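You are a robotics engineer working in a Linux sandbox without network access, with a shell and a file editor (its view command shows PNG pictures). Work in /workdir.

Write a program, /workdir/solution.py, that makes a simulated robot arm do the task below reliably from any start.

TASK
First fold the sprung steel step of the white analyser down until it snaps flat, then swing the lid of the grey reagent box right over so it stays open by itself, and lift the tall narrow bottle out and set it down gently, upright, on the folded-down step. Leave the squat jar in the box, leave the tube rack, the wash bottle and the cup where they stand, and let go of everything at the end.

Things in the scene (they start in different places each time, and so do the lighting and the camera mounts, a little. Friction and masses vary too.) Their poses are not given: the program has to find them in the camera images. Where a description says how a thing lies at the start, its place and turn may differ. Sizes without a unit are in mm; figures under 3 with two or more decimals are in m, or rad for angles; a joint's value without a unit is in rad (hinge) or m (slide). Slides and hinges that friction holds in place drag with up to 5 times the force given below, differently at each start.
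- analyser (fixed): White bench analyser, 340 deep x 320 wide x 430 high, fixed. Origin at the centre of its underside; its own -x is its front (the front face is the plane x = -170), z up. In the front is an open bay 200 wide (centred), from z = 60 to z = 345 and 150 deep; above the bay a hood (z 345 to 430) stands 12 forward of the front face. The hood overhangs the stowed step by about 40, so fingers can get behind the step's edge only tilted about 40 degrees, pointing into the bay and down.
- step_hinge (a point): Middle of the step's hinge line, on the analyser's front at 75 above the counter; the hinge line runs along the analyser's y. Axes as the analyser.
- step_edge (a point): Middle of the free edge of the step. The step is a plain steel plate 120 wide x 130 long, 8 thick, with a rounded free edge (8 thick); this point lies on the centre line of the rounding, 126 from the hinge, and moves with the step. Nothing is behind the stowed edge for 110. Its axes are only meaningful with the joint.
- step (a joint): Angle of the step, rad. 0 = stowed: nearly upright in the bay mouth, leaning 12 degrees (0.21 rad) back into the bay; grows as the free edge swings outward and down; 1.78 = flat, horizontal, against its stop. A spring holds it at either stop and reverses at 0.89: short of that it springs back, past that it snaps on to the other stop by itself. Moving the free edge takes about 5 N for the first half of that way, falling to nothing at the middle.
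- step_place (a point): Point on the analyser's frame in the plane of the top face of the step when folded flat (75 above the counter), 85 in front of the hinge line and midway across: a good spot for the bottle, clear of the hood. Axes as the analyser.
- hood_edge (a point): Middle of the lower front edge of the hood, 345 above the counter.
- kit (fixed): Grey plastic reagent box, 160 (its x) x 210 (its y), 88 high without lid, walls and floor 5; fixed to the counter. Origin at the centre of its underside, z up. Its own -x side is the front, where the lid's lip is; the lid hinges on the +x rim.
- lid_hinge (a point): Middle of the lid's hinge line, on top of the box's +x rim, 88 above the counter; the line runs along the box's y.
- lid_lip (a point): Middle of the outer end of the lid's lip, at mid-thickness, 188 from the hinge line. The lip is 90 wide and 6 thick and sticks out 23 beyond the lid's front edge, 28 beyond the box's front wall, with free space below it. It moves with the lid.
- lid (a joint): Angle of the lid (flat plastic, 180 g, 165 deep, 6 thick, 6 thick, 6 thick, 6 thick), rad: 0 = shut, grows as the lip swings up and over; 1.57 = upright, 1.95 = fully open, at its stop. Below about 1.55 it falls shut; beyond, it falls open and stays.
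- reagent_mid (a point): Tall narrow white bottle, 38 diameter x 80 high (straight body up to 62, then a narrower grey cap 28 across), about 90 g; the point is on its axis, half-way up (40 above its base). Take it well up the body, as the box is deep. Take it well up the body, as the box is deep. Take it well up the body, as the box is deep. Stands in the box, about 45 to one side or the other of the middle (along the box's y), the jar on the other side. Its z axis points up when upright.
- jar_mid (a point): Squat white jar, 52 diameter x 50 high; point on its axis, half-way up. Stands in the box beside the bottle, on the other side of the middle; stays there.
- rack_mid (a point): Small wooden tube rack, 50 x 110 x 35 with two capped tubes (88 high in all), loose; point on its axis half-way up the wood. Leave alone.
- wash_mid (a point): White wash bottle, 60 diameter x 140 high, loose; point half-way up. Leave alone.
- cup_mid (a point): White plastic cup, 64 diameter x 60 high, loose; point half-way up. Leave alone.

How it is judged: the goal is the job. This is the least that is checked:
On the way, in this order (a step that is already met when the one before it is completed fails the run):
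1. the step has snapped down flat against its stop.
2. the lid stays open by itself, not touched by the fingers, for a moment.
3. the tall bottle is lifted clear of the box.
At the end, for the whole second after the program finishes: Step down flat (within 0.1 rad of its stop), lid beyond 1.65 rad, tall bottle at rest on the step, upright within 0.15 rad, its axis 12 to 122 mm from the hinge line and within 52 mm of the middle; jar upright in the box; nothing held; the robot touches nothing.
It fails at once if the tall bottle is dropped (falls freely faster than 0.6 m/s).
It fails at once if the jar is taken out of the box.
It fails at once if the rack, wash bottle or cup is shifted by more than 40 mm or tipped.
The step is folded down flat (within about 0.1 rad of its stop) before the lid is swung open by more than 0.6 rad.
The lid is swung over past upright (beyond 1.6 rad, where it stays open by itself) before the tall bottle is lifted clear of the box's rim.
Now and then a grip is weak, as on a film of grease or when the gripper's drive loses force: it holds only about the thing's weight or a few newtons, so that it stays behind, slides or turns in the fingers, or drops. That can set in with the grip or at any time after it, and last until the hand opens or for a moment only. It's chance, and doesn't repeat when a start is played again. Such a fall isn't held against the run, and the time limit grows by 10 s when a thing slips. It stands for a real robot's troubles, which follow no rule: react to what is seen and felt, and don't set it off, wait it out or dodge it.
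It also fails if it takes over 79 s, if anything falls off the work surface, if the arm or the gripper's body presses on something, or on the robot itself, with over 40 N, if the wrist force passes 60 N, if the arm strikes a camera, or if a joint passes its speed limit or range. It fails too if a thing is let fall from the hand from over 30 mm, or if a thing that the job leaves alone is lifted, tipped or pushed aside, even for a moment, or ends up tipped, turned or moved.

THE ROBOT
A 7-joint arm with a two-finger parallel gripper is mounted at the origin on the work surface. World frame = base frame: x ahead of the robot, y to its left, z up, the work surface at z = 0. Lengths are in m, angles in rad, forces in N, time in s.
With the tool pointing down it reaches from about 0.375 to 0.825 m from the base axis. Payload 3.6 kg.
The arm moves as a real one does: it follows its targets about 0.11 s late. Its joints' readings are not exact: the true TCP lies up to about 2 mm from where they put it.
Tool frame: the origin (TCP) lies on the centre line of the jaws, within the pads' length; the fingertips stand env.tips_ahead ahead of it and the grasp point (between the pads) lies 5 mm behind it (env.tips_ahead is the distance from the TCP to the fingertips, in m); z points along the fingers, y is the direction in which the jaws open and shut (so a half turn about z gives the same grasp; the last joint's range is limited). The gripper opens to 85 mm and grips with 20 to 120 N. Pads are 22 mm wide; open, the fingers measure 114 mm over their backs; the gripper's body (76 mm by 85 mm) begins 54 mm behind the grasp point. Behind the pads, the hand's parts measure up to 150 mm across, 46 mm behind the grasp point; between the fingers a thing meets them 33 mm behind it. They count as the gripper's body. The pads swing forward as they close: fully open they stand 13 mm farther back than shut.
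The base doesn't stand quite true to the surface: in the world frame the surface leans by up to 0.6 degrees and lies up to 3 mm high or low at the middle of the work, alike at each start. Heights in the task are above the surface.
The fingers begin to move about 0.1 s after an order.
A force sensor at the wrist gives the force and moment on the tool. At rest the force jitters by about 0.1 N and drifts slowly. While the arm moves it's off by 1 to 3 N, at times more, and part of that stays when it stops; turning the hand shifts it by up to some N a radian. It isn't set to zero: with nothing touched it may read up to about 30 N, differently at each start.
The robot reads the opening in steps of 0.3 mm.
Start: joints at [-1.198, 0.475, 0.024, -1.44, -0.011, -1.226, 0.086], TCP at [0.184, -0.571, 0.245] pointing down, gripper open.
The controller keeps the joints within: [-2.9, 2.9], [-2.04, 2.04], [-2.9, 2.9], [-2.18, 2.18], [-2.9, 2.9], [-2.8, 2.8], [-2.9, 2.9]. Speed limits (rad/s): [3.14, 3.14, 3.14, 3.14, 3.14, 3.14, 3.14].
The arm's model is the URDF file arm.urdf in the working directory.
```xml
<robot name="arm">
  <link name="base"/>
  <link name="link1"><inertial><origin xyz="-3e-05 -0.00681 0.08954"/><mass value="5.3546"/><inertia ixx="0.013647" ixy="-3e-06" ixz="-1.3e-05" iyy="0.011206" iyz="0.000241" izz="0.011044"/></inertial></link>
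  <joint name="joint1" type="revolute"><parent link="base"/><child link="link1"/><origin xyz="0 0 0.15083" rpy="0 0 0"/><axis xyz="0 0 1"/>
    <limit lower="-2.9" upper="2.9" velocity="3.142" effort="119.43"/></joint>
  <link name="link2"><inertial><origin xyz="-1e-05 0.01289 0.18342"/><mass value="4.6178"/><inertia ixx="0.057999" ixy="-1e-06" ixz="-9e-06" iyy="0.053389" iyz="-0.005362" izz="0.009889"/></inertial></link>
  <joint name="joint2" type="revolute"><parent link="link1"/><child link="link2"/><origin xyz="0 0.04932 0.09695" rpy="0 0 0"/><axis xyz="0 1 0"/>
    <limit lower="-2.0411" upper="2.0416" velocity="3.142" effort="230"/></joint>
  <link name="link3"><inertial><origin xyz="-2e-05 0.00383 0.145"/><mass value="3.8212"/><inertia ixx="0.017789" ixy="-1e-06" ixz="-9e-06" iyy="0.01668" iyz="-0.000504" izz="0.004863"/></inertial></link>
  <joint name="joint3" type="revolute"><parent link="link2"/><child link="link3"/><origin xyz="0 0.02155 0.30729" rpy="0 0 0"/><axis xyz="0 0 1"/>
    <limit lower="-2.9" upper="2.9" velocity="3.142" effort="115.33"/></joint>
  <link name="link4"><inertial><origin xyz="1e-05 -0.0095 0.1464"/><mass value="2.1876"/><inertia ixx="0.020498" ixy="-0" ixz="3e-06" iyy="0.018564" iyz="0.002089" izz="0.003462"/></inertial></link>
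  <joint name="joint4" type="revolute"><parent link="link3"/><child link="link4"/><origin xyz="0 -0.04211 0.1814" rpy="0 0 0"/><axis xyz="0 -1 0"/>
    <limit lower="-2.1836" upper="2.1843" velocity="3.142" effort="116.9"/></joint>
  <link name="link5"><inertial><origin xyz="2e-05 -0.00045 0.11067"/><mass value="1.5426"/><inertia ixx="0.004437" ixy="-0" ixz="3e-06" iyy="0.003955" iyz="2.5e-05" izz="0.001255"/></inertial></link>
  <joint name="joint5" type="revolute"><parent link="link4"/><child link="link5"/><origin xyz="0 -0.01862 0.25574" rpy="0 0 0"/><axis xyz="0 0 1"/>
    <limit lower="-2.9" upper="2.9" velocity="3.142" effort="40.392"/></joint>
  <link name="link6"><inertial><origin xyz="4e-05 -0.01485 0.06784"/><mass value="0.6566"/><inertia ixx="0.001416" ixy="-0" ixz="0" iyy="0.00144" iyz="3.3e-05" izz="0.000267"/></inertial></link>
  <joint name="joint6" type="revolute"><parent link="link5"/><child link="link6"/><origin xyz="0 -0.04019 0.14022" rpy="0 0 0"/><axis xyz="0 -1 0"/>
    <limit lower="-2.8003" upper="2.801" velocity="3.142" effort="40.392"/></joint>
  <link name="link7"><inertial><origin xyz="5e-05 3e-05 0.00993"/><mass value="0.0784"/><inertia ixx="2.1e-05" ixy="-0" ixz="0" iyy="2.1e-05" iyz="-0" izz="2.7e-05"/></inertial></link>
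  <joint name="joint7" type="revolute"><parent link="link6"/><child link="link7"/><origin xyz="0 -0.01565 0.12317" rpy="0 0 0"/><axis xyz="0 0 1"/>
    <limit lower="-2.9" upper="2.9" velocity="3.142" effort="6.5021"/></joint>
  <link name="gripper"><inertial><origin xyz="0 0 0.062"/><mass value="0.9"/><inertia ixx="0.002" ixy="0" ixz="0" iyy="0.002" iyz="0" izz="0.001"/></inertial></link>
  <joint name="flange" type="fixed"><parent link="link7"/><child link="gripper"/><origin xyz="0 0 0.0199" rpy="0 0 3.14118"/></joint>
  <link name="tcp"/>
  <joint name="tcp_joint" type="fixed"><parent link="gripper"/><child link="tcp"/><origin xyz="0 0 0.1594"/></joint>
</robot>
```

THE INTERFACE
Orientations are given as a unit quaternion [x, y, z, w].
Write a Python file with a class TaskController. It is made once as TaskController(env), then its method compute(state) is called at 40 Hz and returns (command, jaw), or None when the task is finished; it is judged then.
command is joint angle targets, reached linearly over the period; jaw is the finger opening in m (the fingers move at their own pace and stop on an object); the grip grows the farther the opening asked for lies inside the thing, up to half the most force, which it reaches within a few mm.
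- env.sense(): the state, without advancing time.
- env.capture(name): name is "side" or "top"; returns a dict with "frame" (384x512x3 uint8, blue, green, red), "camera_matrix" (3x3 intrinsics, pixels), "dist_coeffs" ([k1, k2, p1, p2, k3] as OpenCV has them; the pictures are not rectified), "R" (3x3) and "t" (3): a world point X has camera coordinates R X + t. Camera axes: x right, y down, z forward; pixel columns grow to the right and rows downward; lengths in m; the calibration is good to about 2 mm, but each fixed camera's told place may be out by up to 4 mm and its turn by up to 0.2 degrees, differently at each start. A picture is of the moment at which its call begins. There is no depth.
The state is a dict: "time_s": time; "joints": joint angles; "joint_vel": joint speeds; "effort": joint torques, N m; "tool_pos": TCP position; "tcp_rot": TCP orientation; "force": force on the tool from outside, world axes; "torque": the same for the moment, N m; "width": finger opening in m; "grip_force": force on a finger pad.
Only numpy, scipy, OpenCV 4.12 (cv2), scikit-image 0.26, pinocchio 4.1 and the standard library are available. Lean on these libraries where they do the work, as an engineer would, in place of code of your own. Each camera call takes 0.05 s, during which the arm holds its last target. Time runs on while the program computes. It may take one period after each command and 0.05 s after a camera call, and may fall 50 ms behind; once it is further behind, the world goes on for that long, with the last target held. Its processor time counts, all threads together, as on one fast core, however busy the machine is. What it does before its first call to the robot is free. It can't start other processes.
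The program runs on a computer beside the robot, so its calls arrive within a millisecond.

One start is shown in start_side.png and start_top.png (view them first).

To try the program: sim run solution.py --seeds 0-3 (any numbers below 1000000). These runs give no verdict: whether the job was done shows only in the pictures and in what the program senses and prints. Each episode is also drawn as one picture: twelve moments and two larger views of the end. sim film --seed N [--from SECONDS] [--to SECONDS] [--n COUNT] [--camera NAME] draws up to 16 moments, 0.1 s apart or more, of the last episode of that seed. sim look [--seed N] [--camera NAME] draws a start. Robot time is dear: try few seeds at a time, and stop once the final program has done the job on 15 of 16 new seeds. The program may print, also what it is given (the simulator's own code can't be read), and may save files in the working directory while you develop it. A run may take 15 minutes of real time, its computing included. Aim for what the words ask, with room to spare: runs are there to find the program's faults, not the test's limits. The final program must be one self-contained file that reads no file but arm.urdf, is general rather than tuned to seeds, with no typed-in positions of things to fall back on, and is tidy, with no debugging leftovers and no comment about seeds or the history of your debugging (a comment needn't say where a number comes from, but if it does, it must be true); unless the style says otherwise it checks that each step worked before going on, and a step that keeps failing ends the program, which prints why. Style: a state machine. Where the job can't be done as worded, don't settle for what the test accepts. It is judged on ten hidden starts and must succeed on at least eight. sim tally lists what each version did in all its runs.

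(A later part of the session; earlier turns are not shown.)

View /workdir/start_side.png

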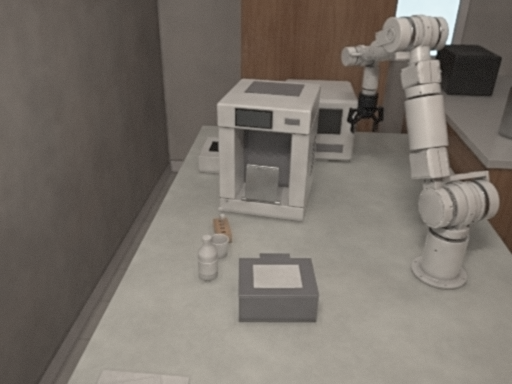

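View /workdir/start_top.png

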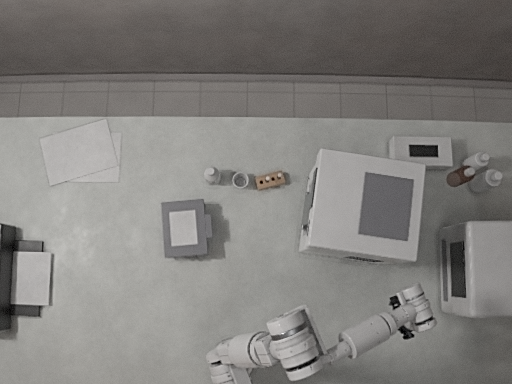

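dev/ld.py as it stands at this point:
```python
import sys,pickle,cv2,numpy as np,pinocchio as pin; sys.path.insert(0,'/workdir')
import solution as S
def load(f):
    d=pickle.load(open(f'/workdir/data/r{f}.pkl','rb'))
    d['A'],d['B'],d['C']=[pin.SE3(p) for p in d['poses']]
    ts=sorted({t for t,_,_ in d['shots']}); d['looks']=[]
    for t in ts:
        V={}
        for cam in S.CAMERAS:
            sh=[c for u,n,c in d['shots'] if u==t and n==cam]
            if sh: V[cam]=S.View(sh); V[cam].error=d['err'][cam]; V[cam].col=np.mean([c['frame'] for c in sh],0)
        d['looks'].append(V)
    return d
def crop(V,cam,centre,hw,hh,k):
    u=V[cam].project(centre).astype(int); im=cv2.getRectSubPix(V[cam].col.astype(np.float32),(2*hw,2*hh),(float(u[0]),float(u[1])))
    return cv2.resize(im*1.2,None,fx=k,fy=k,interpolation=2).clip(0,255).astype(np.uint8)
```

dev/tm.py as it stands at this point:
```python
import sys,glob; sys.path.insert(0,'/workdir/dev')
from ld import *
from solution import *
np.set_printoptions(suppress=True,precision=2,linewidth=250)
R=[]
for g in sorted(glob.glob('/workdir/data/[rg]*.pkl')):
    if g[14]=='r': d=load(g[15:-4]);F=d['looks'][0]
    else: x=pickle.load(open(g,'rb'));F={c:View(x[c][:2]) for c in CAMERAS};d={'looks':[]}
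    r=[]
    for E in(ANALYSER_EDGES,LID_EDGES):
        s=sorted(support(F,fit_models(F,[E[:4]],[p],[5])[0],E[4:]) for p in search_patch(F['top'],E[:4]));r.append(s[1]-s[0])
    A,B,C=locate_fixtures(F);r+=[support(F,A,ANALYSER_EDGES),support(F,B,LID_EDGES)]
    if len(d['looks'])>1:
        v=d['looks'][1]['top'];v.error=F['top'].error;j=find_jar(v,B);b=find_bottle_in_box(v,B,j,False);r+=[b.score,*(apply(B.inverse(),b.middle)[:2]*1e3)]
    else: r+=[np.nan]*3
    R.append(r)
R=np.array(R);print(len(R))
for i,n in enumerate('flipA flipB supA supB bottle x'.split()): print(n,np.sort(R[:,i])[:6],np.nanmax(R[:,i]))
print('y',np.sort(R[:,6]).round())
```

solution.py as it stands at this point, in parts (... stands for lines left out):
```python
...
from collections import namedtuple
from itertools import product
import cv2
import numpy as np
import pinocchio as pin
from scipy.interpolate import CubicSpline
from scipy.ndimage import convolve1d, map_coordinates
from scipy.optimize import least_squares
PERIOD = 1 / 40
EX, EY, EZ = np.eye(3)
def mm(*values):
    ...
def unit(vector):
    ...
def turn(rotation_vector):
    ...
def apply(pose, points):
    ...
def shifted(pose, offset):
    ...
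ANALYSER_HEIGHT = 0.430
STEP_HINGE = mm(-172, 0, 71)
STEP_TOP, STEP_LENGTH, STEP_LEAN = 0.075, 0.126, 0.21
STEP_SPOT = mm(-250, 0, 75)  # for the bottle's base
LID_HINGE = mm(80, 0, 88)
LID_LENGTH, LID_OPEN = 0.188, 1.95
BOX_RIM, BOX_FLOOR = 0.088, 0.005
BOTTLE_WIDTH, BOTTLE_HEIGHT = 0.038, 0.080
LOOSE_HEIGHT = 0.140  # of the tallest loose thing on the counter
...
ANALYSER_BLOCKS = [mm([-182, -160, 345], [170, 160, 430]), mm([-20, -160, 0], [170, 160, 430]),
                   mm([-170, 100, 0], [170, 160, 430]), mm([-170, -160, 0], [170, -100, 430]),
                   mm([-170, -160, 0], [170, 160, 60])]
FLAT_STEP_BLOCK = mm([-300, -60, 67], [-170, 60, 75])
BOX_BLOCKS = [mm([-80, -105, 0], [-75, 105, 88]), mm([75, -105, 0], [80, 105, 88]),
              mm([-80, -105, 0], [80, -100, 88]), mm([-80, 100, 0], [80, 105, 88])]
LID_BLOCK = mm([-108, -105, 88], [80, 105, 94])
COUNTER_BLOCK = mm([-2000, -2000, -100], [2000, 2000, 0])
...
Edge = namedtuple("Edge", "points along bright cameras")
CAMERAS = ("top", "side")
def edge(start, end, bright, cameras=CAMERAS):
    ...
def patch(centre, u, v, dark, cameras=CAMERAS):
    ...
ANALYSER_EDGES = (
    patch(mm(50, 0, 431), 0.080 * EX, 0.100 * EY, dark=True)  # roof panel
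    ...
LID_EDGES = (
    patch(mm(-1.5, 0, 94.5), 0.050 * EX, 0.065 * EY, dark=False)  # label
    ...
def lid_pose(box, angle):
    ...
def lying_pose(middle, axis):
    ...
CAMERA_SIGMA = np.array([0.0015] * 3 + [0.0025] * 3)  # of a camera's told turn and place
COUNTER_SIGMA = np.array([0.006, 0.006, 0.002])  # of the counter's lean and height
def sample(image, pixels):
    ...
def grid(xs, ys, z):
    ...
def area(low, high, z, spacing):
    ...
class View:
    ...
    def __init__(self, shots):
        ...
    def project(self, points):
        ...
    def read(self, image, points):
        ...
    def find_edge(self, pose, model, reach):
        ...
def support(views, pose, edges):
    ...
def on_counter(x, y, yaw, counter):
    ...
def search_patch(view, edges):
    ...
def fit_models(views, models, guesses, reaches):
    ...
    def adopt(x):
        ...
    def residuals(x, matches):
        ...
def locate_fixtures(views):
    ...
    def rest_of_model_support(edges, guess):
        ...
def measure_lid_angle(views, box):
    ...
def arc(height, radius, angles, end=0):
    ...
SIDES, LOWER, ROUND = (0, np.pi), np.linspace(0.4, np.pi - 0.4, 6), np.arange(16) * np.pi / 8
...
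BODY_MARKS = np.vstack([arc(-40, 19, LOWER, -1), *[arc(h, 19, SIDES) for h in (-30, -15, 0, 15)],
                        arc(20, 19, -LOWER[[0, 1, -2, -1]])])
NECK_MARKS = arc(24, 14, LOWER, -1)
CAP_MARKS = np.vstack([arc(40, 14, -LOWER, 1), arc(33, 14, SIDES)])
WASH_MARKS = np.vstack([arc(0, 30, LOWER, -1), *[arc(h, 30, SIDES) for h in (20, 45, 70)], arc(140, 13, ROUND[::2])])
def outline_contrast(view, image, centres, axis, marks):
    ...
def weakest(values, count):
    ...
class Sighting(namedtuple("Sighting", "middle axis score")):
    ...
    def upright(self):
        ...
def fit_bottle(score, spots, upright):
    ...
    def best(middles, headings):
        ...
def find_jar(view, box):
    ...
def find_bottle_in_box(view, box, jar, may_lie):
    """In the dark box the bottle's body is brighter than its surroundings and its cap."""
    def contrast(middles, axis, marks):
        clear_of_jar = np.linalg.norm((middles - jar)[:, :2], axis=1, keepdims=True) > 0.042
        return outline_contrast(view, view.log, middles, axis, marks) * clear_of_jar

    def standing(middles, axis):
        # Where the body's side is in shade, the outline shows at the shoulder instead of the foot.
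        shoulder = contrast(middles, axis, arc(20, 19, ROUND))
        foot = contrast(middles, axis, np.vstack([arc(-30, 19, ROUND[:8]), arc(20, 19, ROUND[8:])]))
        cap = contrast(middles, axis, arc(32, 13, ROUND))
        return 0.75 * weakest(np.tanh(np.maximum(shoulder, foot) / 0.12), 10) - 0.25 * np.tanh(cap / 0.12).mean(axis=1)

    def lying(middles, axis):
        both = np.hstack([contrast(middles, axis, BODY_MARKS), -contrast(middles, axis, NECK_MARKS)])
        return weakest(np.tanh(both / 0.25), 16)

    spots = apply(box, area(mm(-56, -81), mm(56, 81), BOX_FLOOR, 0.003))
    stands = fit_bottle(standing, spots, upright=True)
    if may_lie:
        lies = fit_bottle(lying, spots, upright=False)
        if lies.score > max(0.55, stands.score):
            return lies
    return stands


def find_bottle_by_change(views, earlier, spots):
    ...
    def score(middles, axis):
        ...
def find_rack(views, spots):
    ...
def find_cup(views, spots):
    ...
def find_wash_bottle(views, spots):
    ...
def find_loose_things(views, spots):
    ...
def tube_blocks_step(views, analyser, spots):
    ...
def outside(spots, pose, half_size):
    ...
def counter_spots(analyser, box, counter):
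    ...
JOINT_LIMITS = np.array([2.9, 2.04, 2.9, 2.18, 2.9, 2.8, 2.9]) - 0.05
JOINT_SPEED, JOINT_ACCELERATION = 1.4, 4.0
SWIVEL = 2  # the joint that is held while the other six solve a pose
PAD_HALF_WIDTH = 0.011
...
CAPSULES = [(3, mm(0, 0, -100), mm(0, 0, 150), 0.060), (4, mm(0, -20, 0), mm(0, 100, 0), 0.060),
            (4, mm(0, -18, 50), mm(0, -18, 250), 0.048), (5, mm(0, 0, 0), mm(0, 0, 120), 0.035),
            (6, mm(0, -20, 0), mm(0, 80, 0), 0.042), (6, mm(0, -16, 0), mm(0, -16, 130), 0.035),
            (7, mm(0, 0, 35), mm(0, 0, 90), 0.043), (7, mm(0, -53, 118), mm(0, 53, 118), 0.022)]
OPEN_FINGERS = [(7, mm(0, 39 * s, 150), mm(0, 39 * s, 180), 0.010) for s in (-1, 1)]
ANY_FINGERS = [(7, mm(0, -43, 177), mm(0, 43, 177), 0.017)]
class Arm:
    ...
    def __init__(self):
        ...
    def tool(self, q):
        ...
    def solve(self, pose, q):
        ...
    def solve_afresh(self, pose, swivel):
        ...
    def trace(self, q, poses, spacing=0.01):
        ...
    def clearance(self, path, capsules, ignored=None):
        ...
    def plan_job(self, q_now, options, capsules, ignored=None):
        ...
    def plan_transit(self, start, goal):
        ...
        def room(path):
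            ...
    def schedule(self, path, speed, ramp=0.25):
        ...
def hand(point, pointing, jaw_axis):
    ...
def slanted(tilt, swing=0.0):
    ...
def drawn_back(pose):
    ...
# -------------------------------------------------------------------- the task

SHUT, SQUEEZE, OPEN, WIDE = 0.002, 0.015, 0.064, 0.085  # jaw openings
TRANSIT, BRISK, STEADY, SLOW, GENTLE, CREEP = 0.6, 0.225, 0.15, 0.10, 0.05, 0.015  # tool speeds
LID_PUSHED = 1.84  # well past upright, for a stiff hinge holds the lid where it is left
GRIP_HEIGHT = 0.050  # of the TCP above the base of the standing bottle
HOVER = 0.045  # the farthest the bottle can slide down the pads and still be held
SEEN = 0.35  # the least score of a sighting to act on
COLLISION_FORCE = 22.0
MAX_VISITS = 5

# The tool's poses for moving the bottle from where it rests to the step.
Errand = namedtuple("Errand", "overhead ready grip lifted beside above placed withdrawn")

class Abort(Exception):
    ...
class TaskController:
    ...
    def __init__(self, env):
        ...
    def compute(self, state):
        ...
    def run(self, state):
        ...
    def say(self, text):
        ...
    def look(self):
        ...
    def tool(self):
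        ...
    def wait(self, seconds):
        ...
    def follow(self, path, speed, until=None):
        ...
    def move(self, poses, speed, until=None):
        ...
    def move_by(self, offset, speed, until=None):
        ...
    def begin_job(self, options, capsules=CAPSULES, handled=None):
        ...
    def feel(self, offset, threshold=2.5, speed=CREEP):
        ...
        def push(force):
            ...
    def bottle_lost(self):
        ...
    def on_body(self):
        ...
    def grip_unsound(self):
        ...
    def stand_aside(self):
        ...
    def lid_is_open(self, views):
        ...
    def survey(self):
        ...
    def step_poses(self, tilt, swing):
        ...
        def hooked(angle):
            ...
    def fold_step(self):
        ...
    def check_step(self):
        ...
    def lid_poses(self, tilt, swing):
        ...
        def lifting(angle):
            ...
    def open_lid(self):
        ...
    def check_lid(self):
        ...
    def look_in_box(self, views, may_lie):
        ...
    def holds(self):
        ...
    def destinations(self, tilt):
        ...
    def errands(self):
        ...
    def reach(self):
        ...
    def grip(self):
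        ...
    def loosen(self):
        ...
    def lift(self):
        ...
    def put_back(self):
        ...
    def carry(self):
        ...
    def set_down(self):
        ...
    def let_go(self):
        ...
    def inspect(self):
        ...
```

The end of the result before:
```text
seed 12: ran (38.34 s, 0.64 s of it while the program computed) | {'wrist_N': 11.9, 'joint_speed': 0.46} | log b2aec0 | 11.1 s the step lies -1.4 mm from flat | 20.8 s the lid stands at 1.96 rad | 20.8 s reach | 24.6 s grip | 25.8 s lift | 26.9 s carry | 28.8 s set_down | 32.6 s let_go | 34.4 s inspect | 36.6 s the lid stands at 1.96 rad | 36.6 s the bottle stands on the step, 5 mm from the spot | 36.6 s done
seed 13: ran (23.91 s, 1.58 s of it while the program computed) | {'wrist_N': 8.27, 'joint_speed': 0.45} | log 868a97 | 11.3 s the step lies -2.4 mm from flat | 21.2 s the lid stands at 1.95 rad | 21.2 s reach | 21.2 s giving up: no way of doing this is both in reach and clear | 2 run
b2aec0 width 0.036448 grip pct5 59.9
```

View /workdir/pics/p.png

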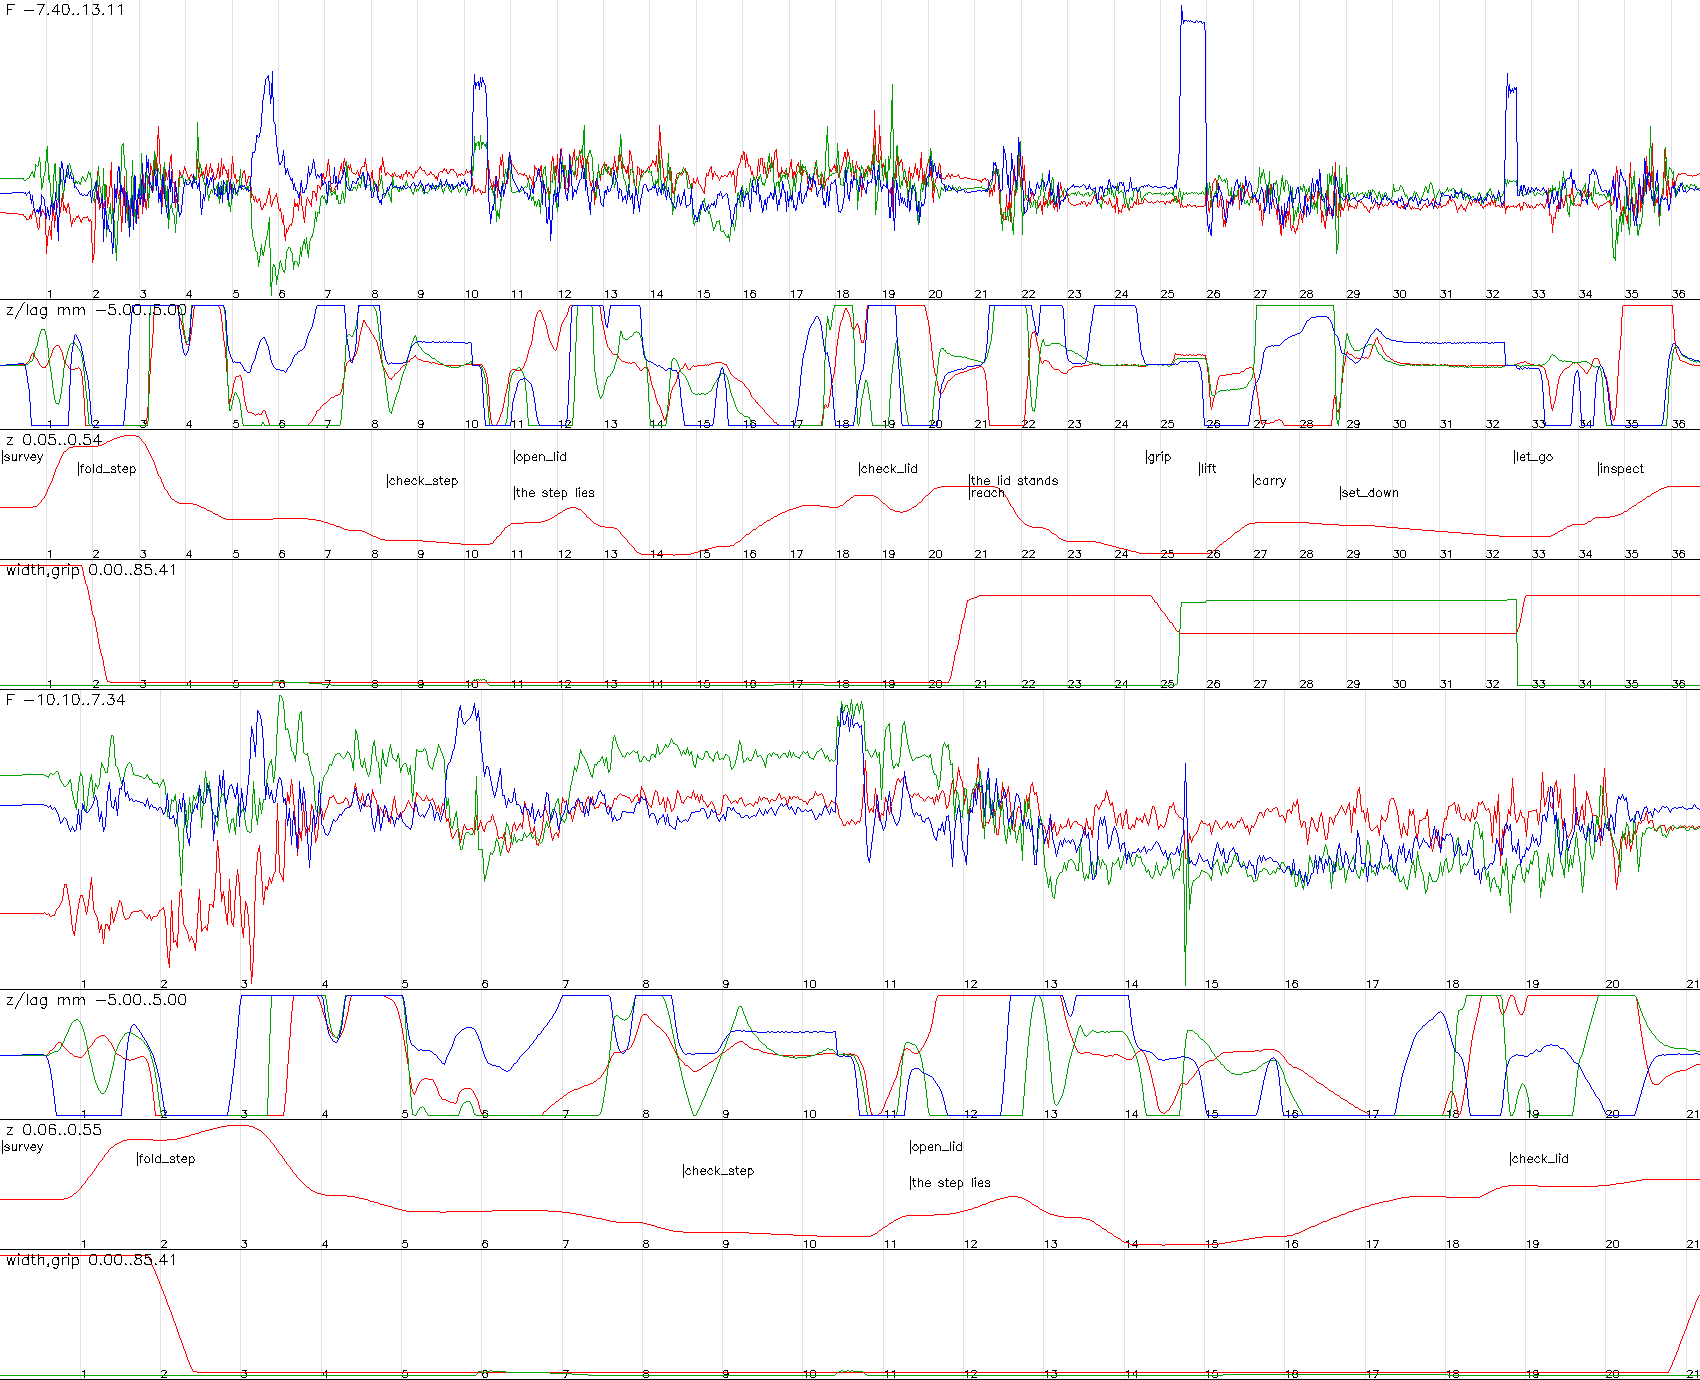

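```bash
cd /workdir; python3 - <<'E'
import sys,glob; sys.path.insert(0,'dev')
from ld import *
from solution import *
np.set_printoptions(suppress=True,precision=2,linewidth=250)
d=load('868a97');A,B=d['A'],d['B'];v=d['looks'][1]['top'];j=find_jar(v,B);b=find_bottle_in_box(v,B,j,False)
print(apply(B.inverse(),j)*1e3,apply(B.inverse(),b.middle)*1e3,b.score,B.translation,{k:e/CAMERA_SIGMA for k,e in d['err'].items()})
o=[]
for V,z in((d['looks'][0],.094),(d['looks'][1],.065)):
  for c in CAMERAS:
    G=apply(B,grid(np.arange(-130,130,.6)/1e3,np.arange(130,-130,-.6)/1e3,z));a=cv2.cvtColor((V[c].read(V[c].grey,G)*1.3).clip(0,255).astype(np.uint8),8)
    P=lambda x,y:(int((x+130)/.6),int((130-y)/.6));cv2.rectangle(a,P(-85,105),P(80,-105),(0,0,255));cv2.rectangle(a,P(-108,45),P(-85,-45),(0,0,255));o.append(a)
cv2.imwrite('pics/z.png',np.hstack(o))
for l in d['log']:
    s=l[0]
    if 14.5<s['time_s']<15:
        T=pin.SE3(pin.Quaternion(np.array(s['tcp_rot'])).matrix(),s['tool_pos']);print(round(s['time_s'],2),apply(B.inverse()*T,mm([11,0,14],[-11,0,14])).ravel()*1e3,s['force'],s['grip_force'])
E
```

View /workdir/pics/z.png

```text
[-12. -46.  55.] [12.61 76.86 45.  ] 0.35497996 [0.5  0.29 0.  ] {'top': array([ 1.91,  0.04,  0.46, -0.32, -1.03, -0.42]), 'side': array([ 0.02,  0.18, -0.25,  0.94, -0.78, -0.06])}
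14.51 [-114.66    4.05   53.05 -130.46    0.94   38.06] [ 2.88 18.04  4.01] 0.0
14.53 [-112.21    3.95   53.08 -128.01    0.83   38.09] [ 3.35 18.33  3.48] 0.0
14.56 [-109.69    3.96   53.12 -125.48    0.83   38.13] [ 3.97 18.86  3.67] 0.0
14.58 [-107.17    3.88   53.18 -122.96    0.74   38.19] [ 3.89 18.11  3.91] 0.0
14.61 [-104.7     3.92   53.16 -120.49    0.77   38.17] [ 4.23 17.43  3.79] 0.0
14.63 [-102.2     3.95   53.18 -117.98    0.79   38.19] [ 3.61 17.94  3.82] 0.0
14.66 [ -99.72    4.06   53.2  -115.51    0.89   38.21] [ 3.46 18.03  4.26] 0.0
14.68 [ -97.35    4.29   53.25 -113.13    1.09   38.25] [ 3.29 17.94  3.69] 0.0
14.71 [ -94.99    4.72   53.26 -110.76    1.5    38.26] [ 3.25 18.94  4.73] 0.0
14.73 [ -92.73    5.43   53.24 -108.5     2.17   38.24] [ 3.13 19.15  5.  ] 0.0
14.76 [ -90.75    6.22   53.16 -106.54    3.01   38.17] [ 0.86 11.04  9.25] 0.0
14.78 [ -89.86    6.4    53.15 -105.64    3.16   38.16] [ 0.91 20.76  4.88] 0.0
14.81 [ -89.73    6.2    53.03 -105.51    2.96   38.05] [ 2.32 15.56  3.24] 0.0
14.83 [ -89.74    6.05   53.01 -105.52    2.82   38.03] [ 1.79 16.87  3.4 ] 0.0
14.86 [ -89.73    5.84   53.03 -105.51    2.61   38.05] [ 2.14 17.32  3.14] 0.0
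14.88 [ -89.78    5.52   53.08 -105.56    2.31   38.09] [ 2.3  17.36  3.09] 0.0
14.91 [ -89.81    5.28   53.14 -105.59    2.07   38.15] [ 2.47 17.52  3.41] 0.0
14.93 [ -89.91    4.97   53.19 -105.69    1.76   38.2 ] [ 2.84 17.58  3.85] 0.0
14.96 [ -90.05    4.76   53.22 -105.83    1.55   38.23] [ 3.12 17.91  3.57] 0.0
14.98 [ -90.11    4.61   53.23 -105.89    1.42   38.24] [ 2.95 17.88  3.32] 0.0
```

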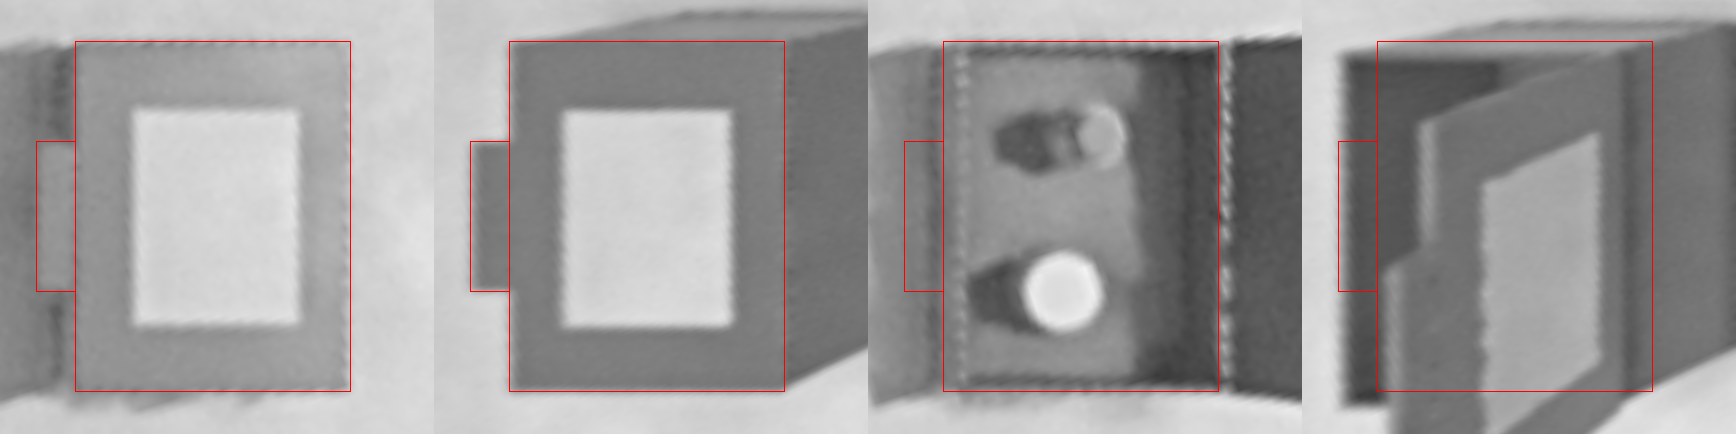

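```bash
cd /workdir; cat > dev/tb2.py <<'E'
import sys,glob; sys.path.insert(0,'/workdir/dev')
from ld import *
from solution import *
np.set_printoptions(suppress=True,precision=2,linewidth=250)
def scores(v,m):
    oc=lambda k:outline_contrast(v,v.log,m,EZ,k)
    sh=oc(arc(20,19,ROUND)); lo=oc(np.vstack([arc(-30,19,ROUND[:8]),arc(20,19,ROUND[8:])])); inn=oc(arc(32,13,ROUND)); top=oc(arc(40,14,ROUND))
    T=lambda c,s=.12:np.tanh(c/s); M=np.maximum; out=M(sh,lo); W=weakest
    return [.75*W(T(out),10)-.25*T(inn).mean(1),
      .6*W(T(M(out,.6*M(-sh,-lo))),10)+.4*W(T(M(-inn,.6*inn)),12),
      .6*W(T(M(out,.6*M(-sh,-lo))),12)+.4*W(T(M(-inn,top)),12),
      .5*W(T(M(out,.5*M(-sh,-lo))),12)+.5*W(T(abs(top)),12),
      .6*T(out).mean(1)+.4*W(T(M(-inn,top)),12),
      .5*T(out).mean(1)+.25*W(T(abs(top)),12)+.25*T(M(-inn,0)).mean(1),
      .6*W(T(M(out,top)),12)+.4*W(T(M(-inn,abs(top))),12)]
data=[];seen=set()
for g in sorted(glob.glob('/workdir/data/r*.pkl')):
    f=g[15:-4];d=load(f);B=d['B']
    if len(d['looks'])<2: continue
    v=d['looks'][1]['top'];jar=find_jar(v,B);G=area(mm(-56,-80),mm(56,80),.045,.0015);m=apply(B,G)
    ok=np.linalg.norm((m-jar)[:,:2],axis=1)>.042;m=m[ok];G=G[ok];jy=apply(B.inverse(),jar)[1]
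    truth=apply(B.inverse(),find_bottle_in_box(v,B,jar,False).middle) if f!='868a97' else mm(6,47,45)
    near=np.linalg.norm(G-truth,axis=1)<.008; far=np.linalg.norm(G-truth,axis=1)>.011; pri=(abs(G[:,0])<.035)&(abs(G[:,1]+np.sign(jy)*.045)<.018)
    data.append([(s[near].max(),s[far].max(),s[far&pri].max(),*((G[near][s[near].argmax()]-truth)[:2]*1e3)) for s in scores(v,m)])
    if f=='868a97': print(np.array(data[-1]))
D=np.array(data)
for i in range(D.shape[1]): print(i,'true',np.sort(D[:,i,0])[:3],'false',np.sort(D[:,i,1])[-2:],'margin',np.sort(D[:,i,0]-D[:,i,1])[:4],'prior',np.sort(D[:,i,0]-D[:,i,2])[:4],D[:,i,3:].mean(0),D[:,i,3:].std(0))
E
OMP_NUM_THREADS=1 python3 dev/tb2.py
```

```text
[[ 0.29  0.35  0.23  5.5   0.5 ]
 [ 0.68  0.65  0.6   2.5   3.5 ]
 [ 0.76  0.68  0.66  2.5   3.5 ]
 [ 0.74  0.66  0.64  2.5   3.5 ]
 [ 0.72  0.67  0.46  4.   -1.  ]
 [ 0.55  0.56  0.43  4.   -1.  ]
 [ 0.77  0.67  0.56  2.5   2.  ]]
0 true [0.29 0.46 0.49] false [0.39 0.4 ] margin [-0.06  0.12  0.19  0.2 ] prior [0.06 0.12 0.25 0.26] [ 0.33 -0.03] [1.04 1.04]
1 true [0.56 0.6  0.63] false [0.78 0.81] margin [-0.14 -0.1  -0.04 -0.03] prior [0.04 0.08 0.1  0.11] [ 2.03 -1.01] [2.37 2.76]
2 true [0.64 0.72 0.72] false [0.81 0.83] margin [-0.04 -0.02  0.07  0.07] prior [0.1  0.12 0.15 0.16] [ 1.99 -0.14] [1.47 2.22]
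3 true [0.62 0.7  0.71] false [0.8 0.8] margin [-0.03 -0.02  0.03  0.08] prior [0.1  0.11 0.11 0.12] [ 2.39 -0.54] [1.28 2.85]
4 true [0.68 0.7  0.72] false [0.68 0.69] margin [0.05 0.17 0.19 0.2 ] prior [0.17 0.2  0.2  0.21] [ 1.91 -0.58] [1.32 2.19]
5 true [0.55 0.59 0.61] false [0.56 0.58] margin [-0.01  0.06  0.16  0.17] prior [0.13 0.16 0.16 0.17] [ 1.   -0.26] [1.25 1.16]
6 true [0.68 0.7  0.71] false [0.75 0.78] margin [-0.    0.05  0.07  0.09] prior [-0.    0.05  0.07  0.09] [ 2.46 -0.82] [1.54 2.2 ]
```

```bash
cd /workdir; python3 - <<'E'
s=open('solution.py').read()
def rep(a,b,n=1):
    global s
    assert s.count(a)==n,(a,s.count(a))
    s=s.replace(a,b)
a=s.index("        cap = contrast(middles, axis, arc(32"); b=s.index("    def lying(")
s=s[:a]+'''        body = np.tanh(np.maximum(shoulder, foot) / 0.12).mean(axis=1)
        # The cap is darker than the shoulder, unless that is in shade.
        cap = np.maximum(-contrast(middles, axis, arc(32, 13, ROUND)), contrast(middles, axis, arc(40, 14, ROUND)))
        x, y, _ = apply(box.inverse(), middles).T
        astray = (abs(x) > 0.035) | (abs(y + 0.045 * jar_side) > 0.018)  # from its side of the box
        return 0.6 * body + 0.4 * weakest(np.tanh(cap / 0.12), 12) - 0.15 * astray - 0.3

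'''+s[b:]
rep('''    """In the dark box the bottle's body is brighter than its surroundings and its cap."""
''','''    """Find the bottle in the dark box, where its body is brighter than its surroundings."""
    jar_side = np.sign(apply(box.inverse(), jar)[1])

''')
rep("SEEN = 0.35","SEEN = 0.25")
open('solution.py','w').write(s)
E
cat > dev/ti.py <<'E'
import sys,glob; sys.path.insert(0,'/workdir/dev')
from ld import *
from solution import *
np.set_printoptions(suppress=True,precision=2,linewidth=250)
first=[]
for g in sorted(glob.glob('/workdir/data/r*.pkl')):
    f=g[15:-4];d=load(f);A,B,C=d['A'],d['B'],d['C']
    if len(d['looks'])<2: continue
    R=d['looks'][1];b=find_bottle_in_box(R['top'],B,find_jar(R['top'],B),False);first.append([b.score,*apply(B.inverse(),b.middle)[:2]*1e3])
    for i,V in enumerate(d['looks'][2:4]):
        st=find_bottle_by_change(V,R,apply(A,area(*FLAT_STEP_BLOCK[:,:2],.075,.004)))
        if st.score>.6: continue
        c=find_bottle_by_change(V,R,outside(counter_spots(A,B,C),A,mm(300,60)));b=find_bottle_in_box(V['top'],B,find_jar(V['top'],B),True)
        print(f,i,*[f"{n} {x.score:.2f}{'U' if x.upright else 'L'}" for n,x in(('step',st),('counter',c),('box',b))])
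print(np.sort(np.array(first),0).T.round(2))
E
cat > dev/tflip.py <<'E'
import sys,glob; sys.path.insert(0,'/workdir/dev')
from ld import *
from solution import *
R=[]
for g in sorted(glob.glob('/workdir/data/[rg]*.pkl')):
    if g[14]=='r': F=load(g[15:-4])['looks'][0]
    else: x=pickle.load(open(g,'rb'));F={c:View(x[c][:2]) for c in CAMERAS}
    E=LID_EDGES;r=[]
    for p in sorted(search_patch(F['top'],E[:4]),key=lambda p:-np.sin(p[2])):
        P=fit_models(F,[E[:4]],[p],[5])[0];r.append([len(F[c].find_edge(P,e,2)[0])/len(e.points) for e in E[4:] for c in e.cameras])
    R.append((np.mean(r[0])-np.mean(r[1]),g[14:],np.round(r,2)))
for r in sorted(R,key=lambda r:r[0])[:4]: print(*r)
E
export OMP_NUM_THREADS=1; python3 dev/ti.py > dev/o3.txt & python3 dev/tflip.py; wait; cat dev/o3.txt
```

```text
0.07019230769230766 r6f89ff.pkl [[1.   0.35 0.3  0.85 0.   0.   0.   0.88]
 [0.2  0.9  1.   0.3  0.   0.   0.   0.42]]
0.21185897435897444 rb159c5.pkl [[1.   0.7  0.35 0.6  0.   1.   1.   0.42]
 [0.35 0.6  1.   0.8  0.   0.17 0.   0.46]]
0.237747668997669 rb2aec0.pkl [[1.   0.05 0.4  0.3  0.   0.67 0.45 0.96]
 [0.45 0.25 1.   0.   0.   0.   0.   0.23]]
0.25858100233100234 g12.pkl [[1.   0.05 0.4  0.3  0.   0.83 0.45 0.96]
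 [0.45 0.25 1.   0.   0.   0.   0.   0.23]]
1b271f 0 step 0.12L counter 0.42L box -0.06U
1b271f 1 step 0.12L counter 0.42L box -0.06U
3205d6 0 step 0.16L counter 0.45L box 0.75L
35bebb 0 step 0.12L counter 0.33L box 0.71L
4ca1c2 0 step 0.26L counter 0.52L box 0.17U
584a10 0 step 0.13L counter 0.61L box -0.00U
61b7b5 0 step 0.11L counter 0.52L box 0.15U
61b7b5 1 step 0.11L counter 0.52L box 0.14U
62485a 0 step 0.22L counter 0.29L box 0.64U
635b13 0 step 0.17L counter 0.79L box 0.14U
6ee368 0 step 0.18L counter 0.26L box 0.68U
70e777 0 step 0.27L counter 0.83L box 0.09U
752d24 0 step 0.14L counter 0.77U box 0.05U
7bb7f6 0 step 0.28L counter 0.33L box 0.51U
831362 0 step 0.12L counter 0.72L box 0.10U
9274f0 0 step 0.22L counter 0.58L box 0.07U
a8063c 0 step 0.14L counter 0.34L box 0.64L
cacf2f 0 step 0.11L counter 0.21L box 0.62U
d77c98 0 step 0.12L counter 0.71L box 0.10U
dc2a57 0 step 0.28L counter 0.80L box -0.01U
e037be 0 step 0.17L counter 0.81U box 0.14U
[[  0.37   0.4    0.43   0.44   0.45   0.46   0.47   0.49   0.51   0.51   0.51   0.53   0.53   0.53   0.54   0.54   0.55   0.55   0.57   0.57   0.59   0.6    0.61   0.61   0.62   0.62   0.63   0.63   0.64   0.64   0.64   0.65   0.65   0.66   0.66
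    0.67   0.67   0.68]
 [-12.89 -12.66 -11.15 -11.06 -11.    -8.88  -8.78  -7.97  -7.79  -6.91  -6.77  -6.57  -5.94  -4.03  -3.56  -2.72  -2.55  -2.55  -1.86  -1.44  -1.18  -0.73   0.17   0.27   1.15   2.41   3.14   5.27   5.41   6.04   6.06   6.17   6.17   7.04   7.24
    7.98   9.73  10.55]
 [-50.22 -50.05 -48.42 -48.12 -47.82 -47.55 -47.48 -47.18 -47.   -46.11 -46.05 -45.97 -45.97 -44.23 -43.19 -42.33 -42.17 -42.1  -42.03 -40.13 -39.15  40.97  42.63  43.6   43.84  44.13  44.14  44.78  44.85  44.94  45.14  45.77  45.77  46.92  47.01
   47.84  51.73  51.84]]
```

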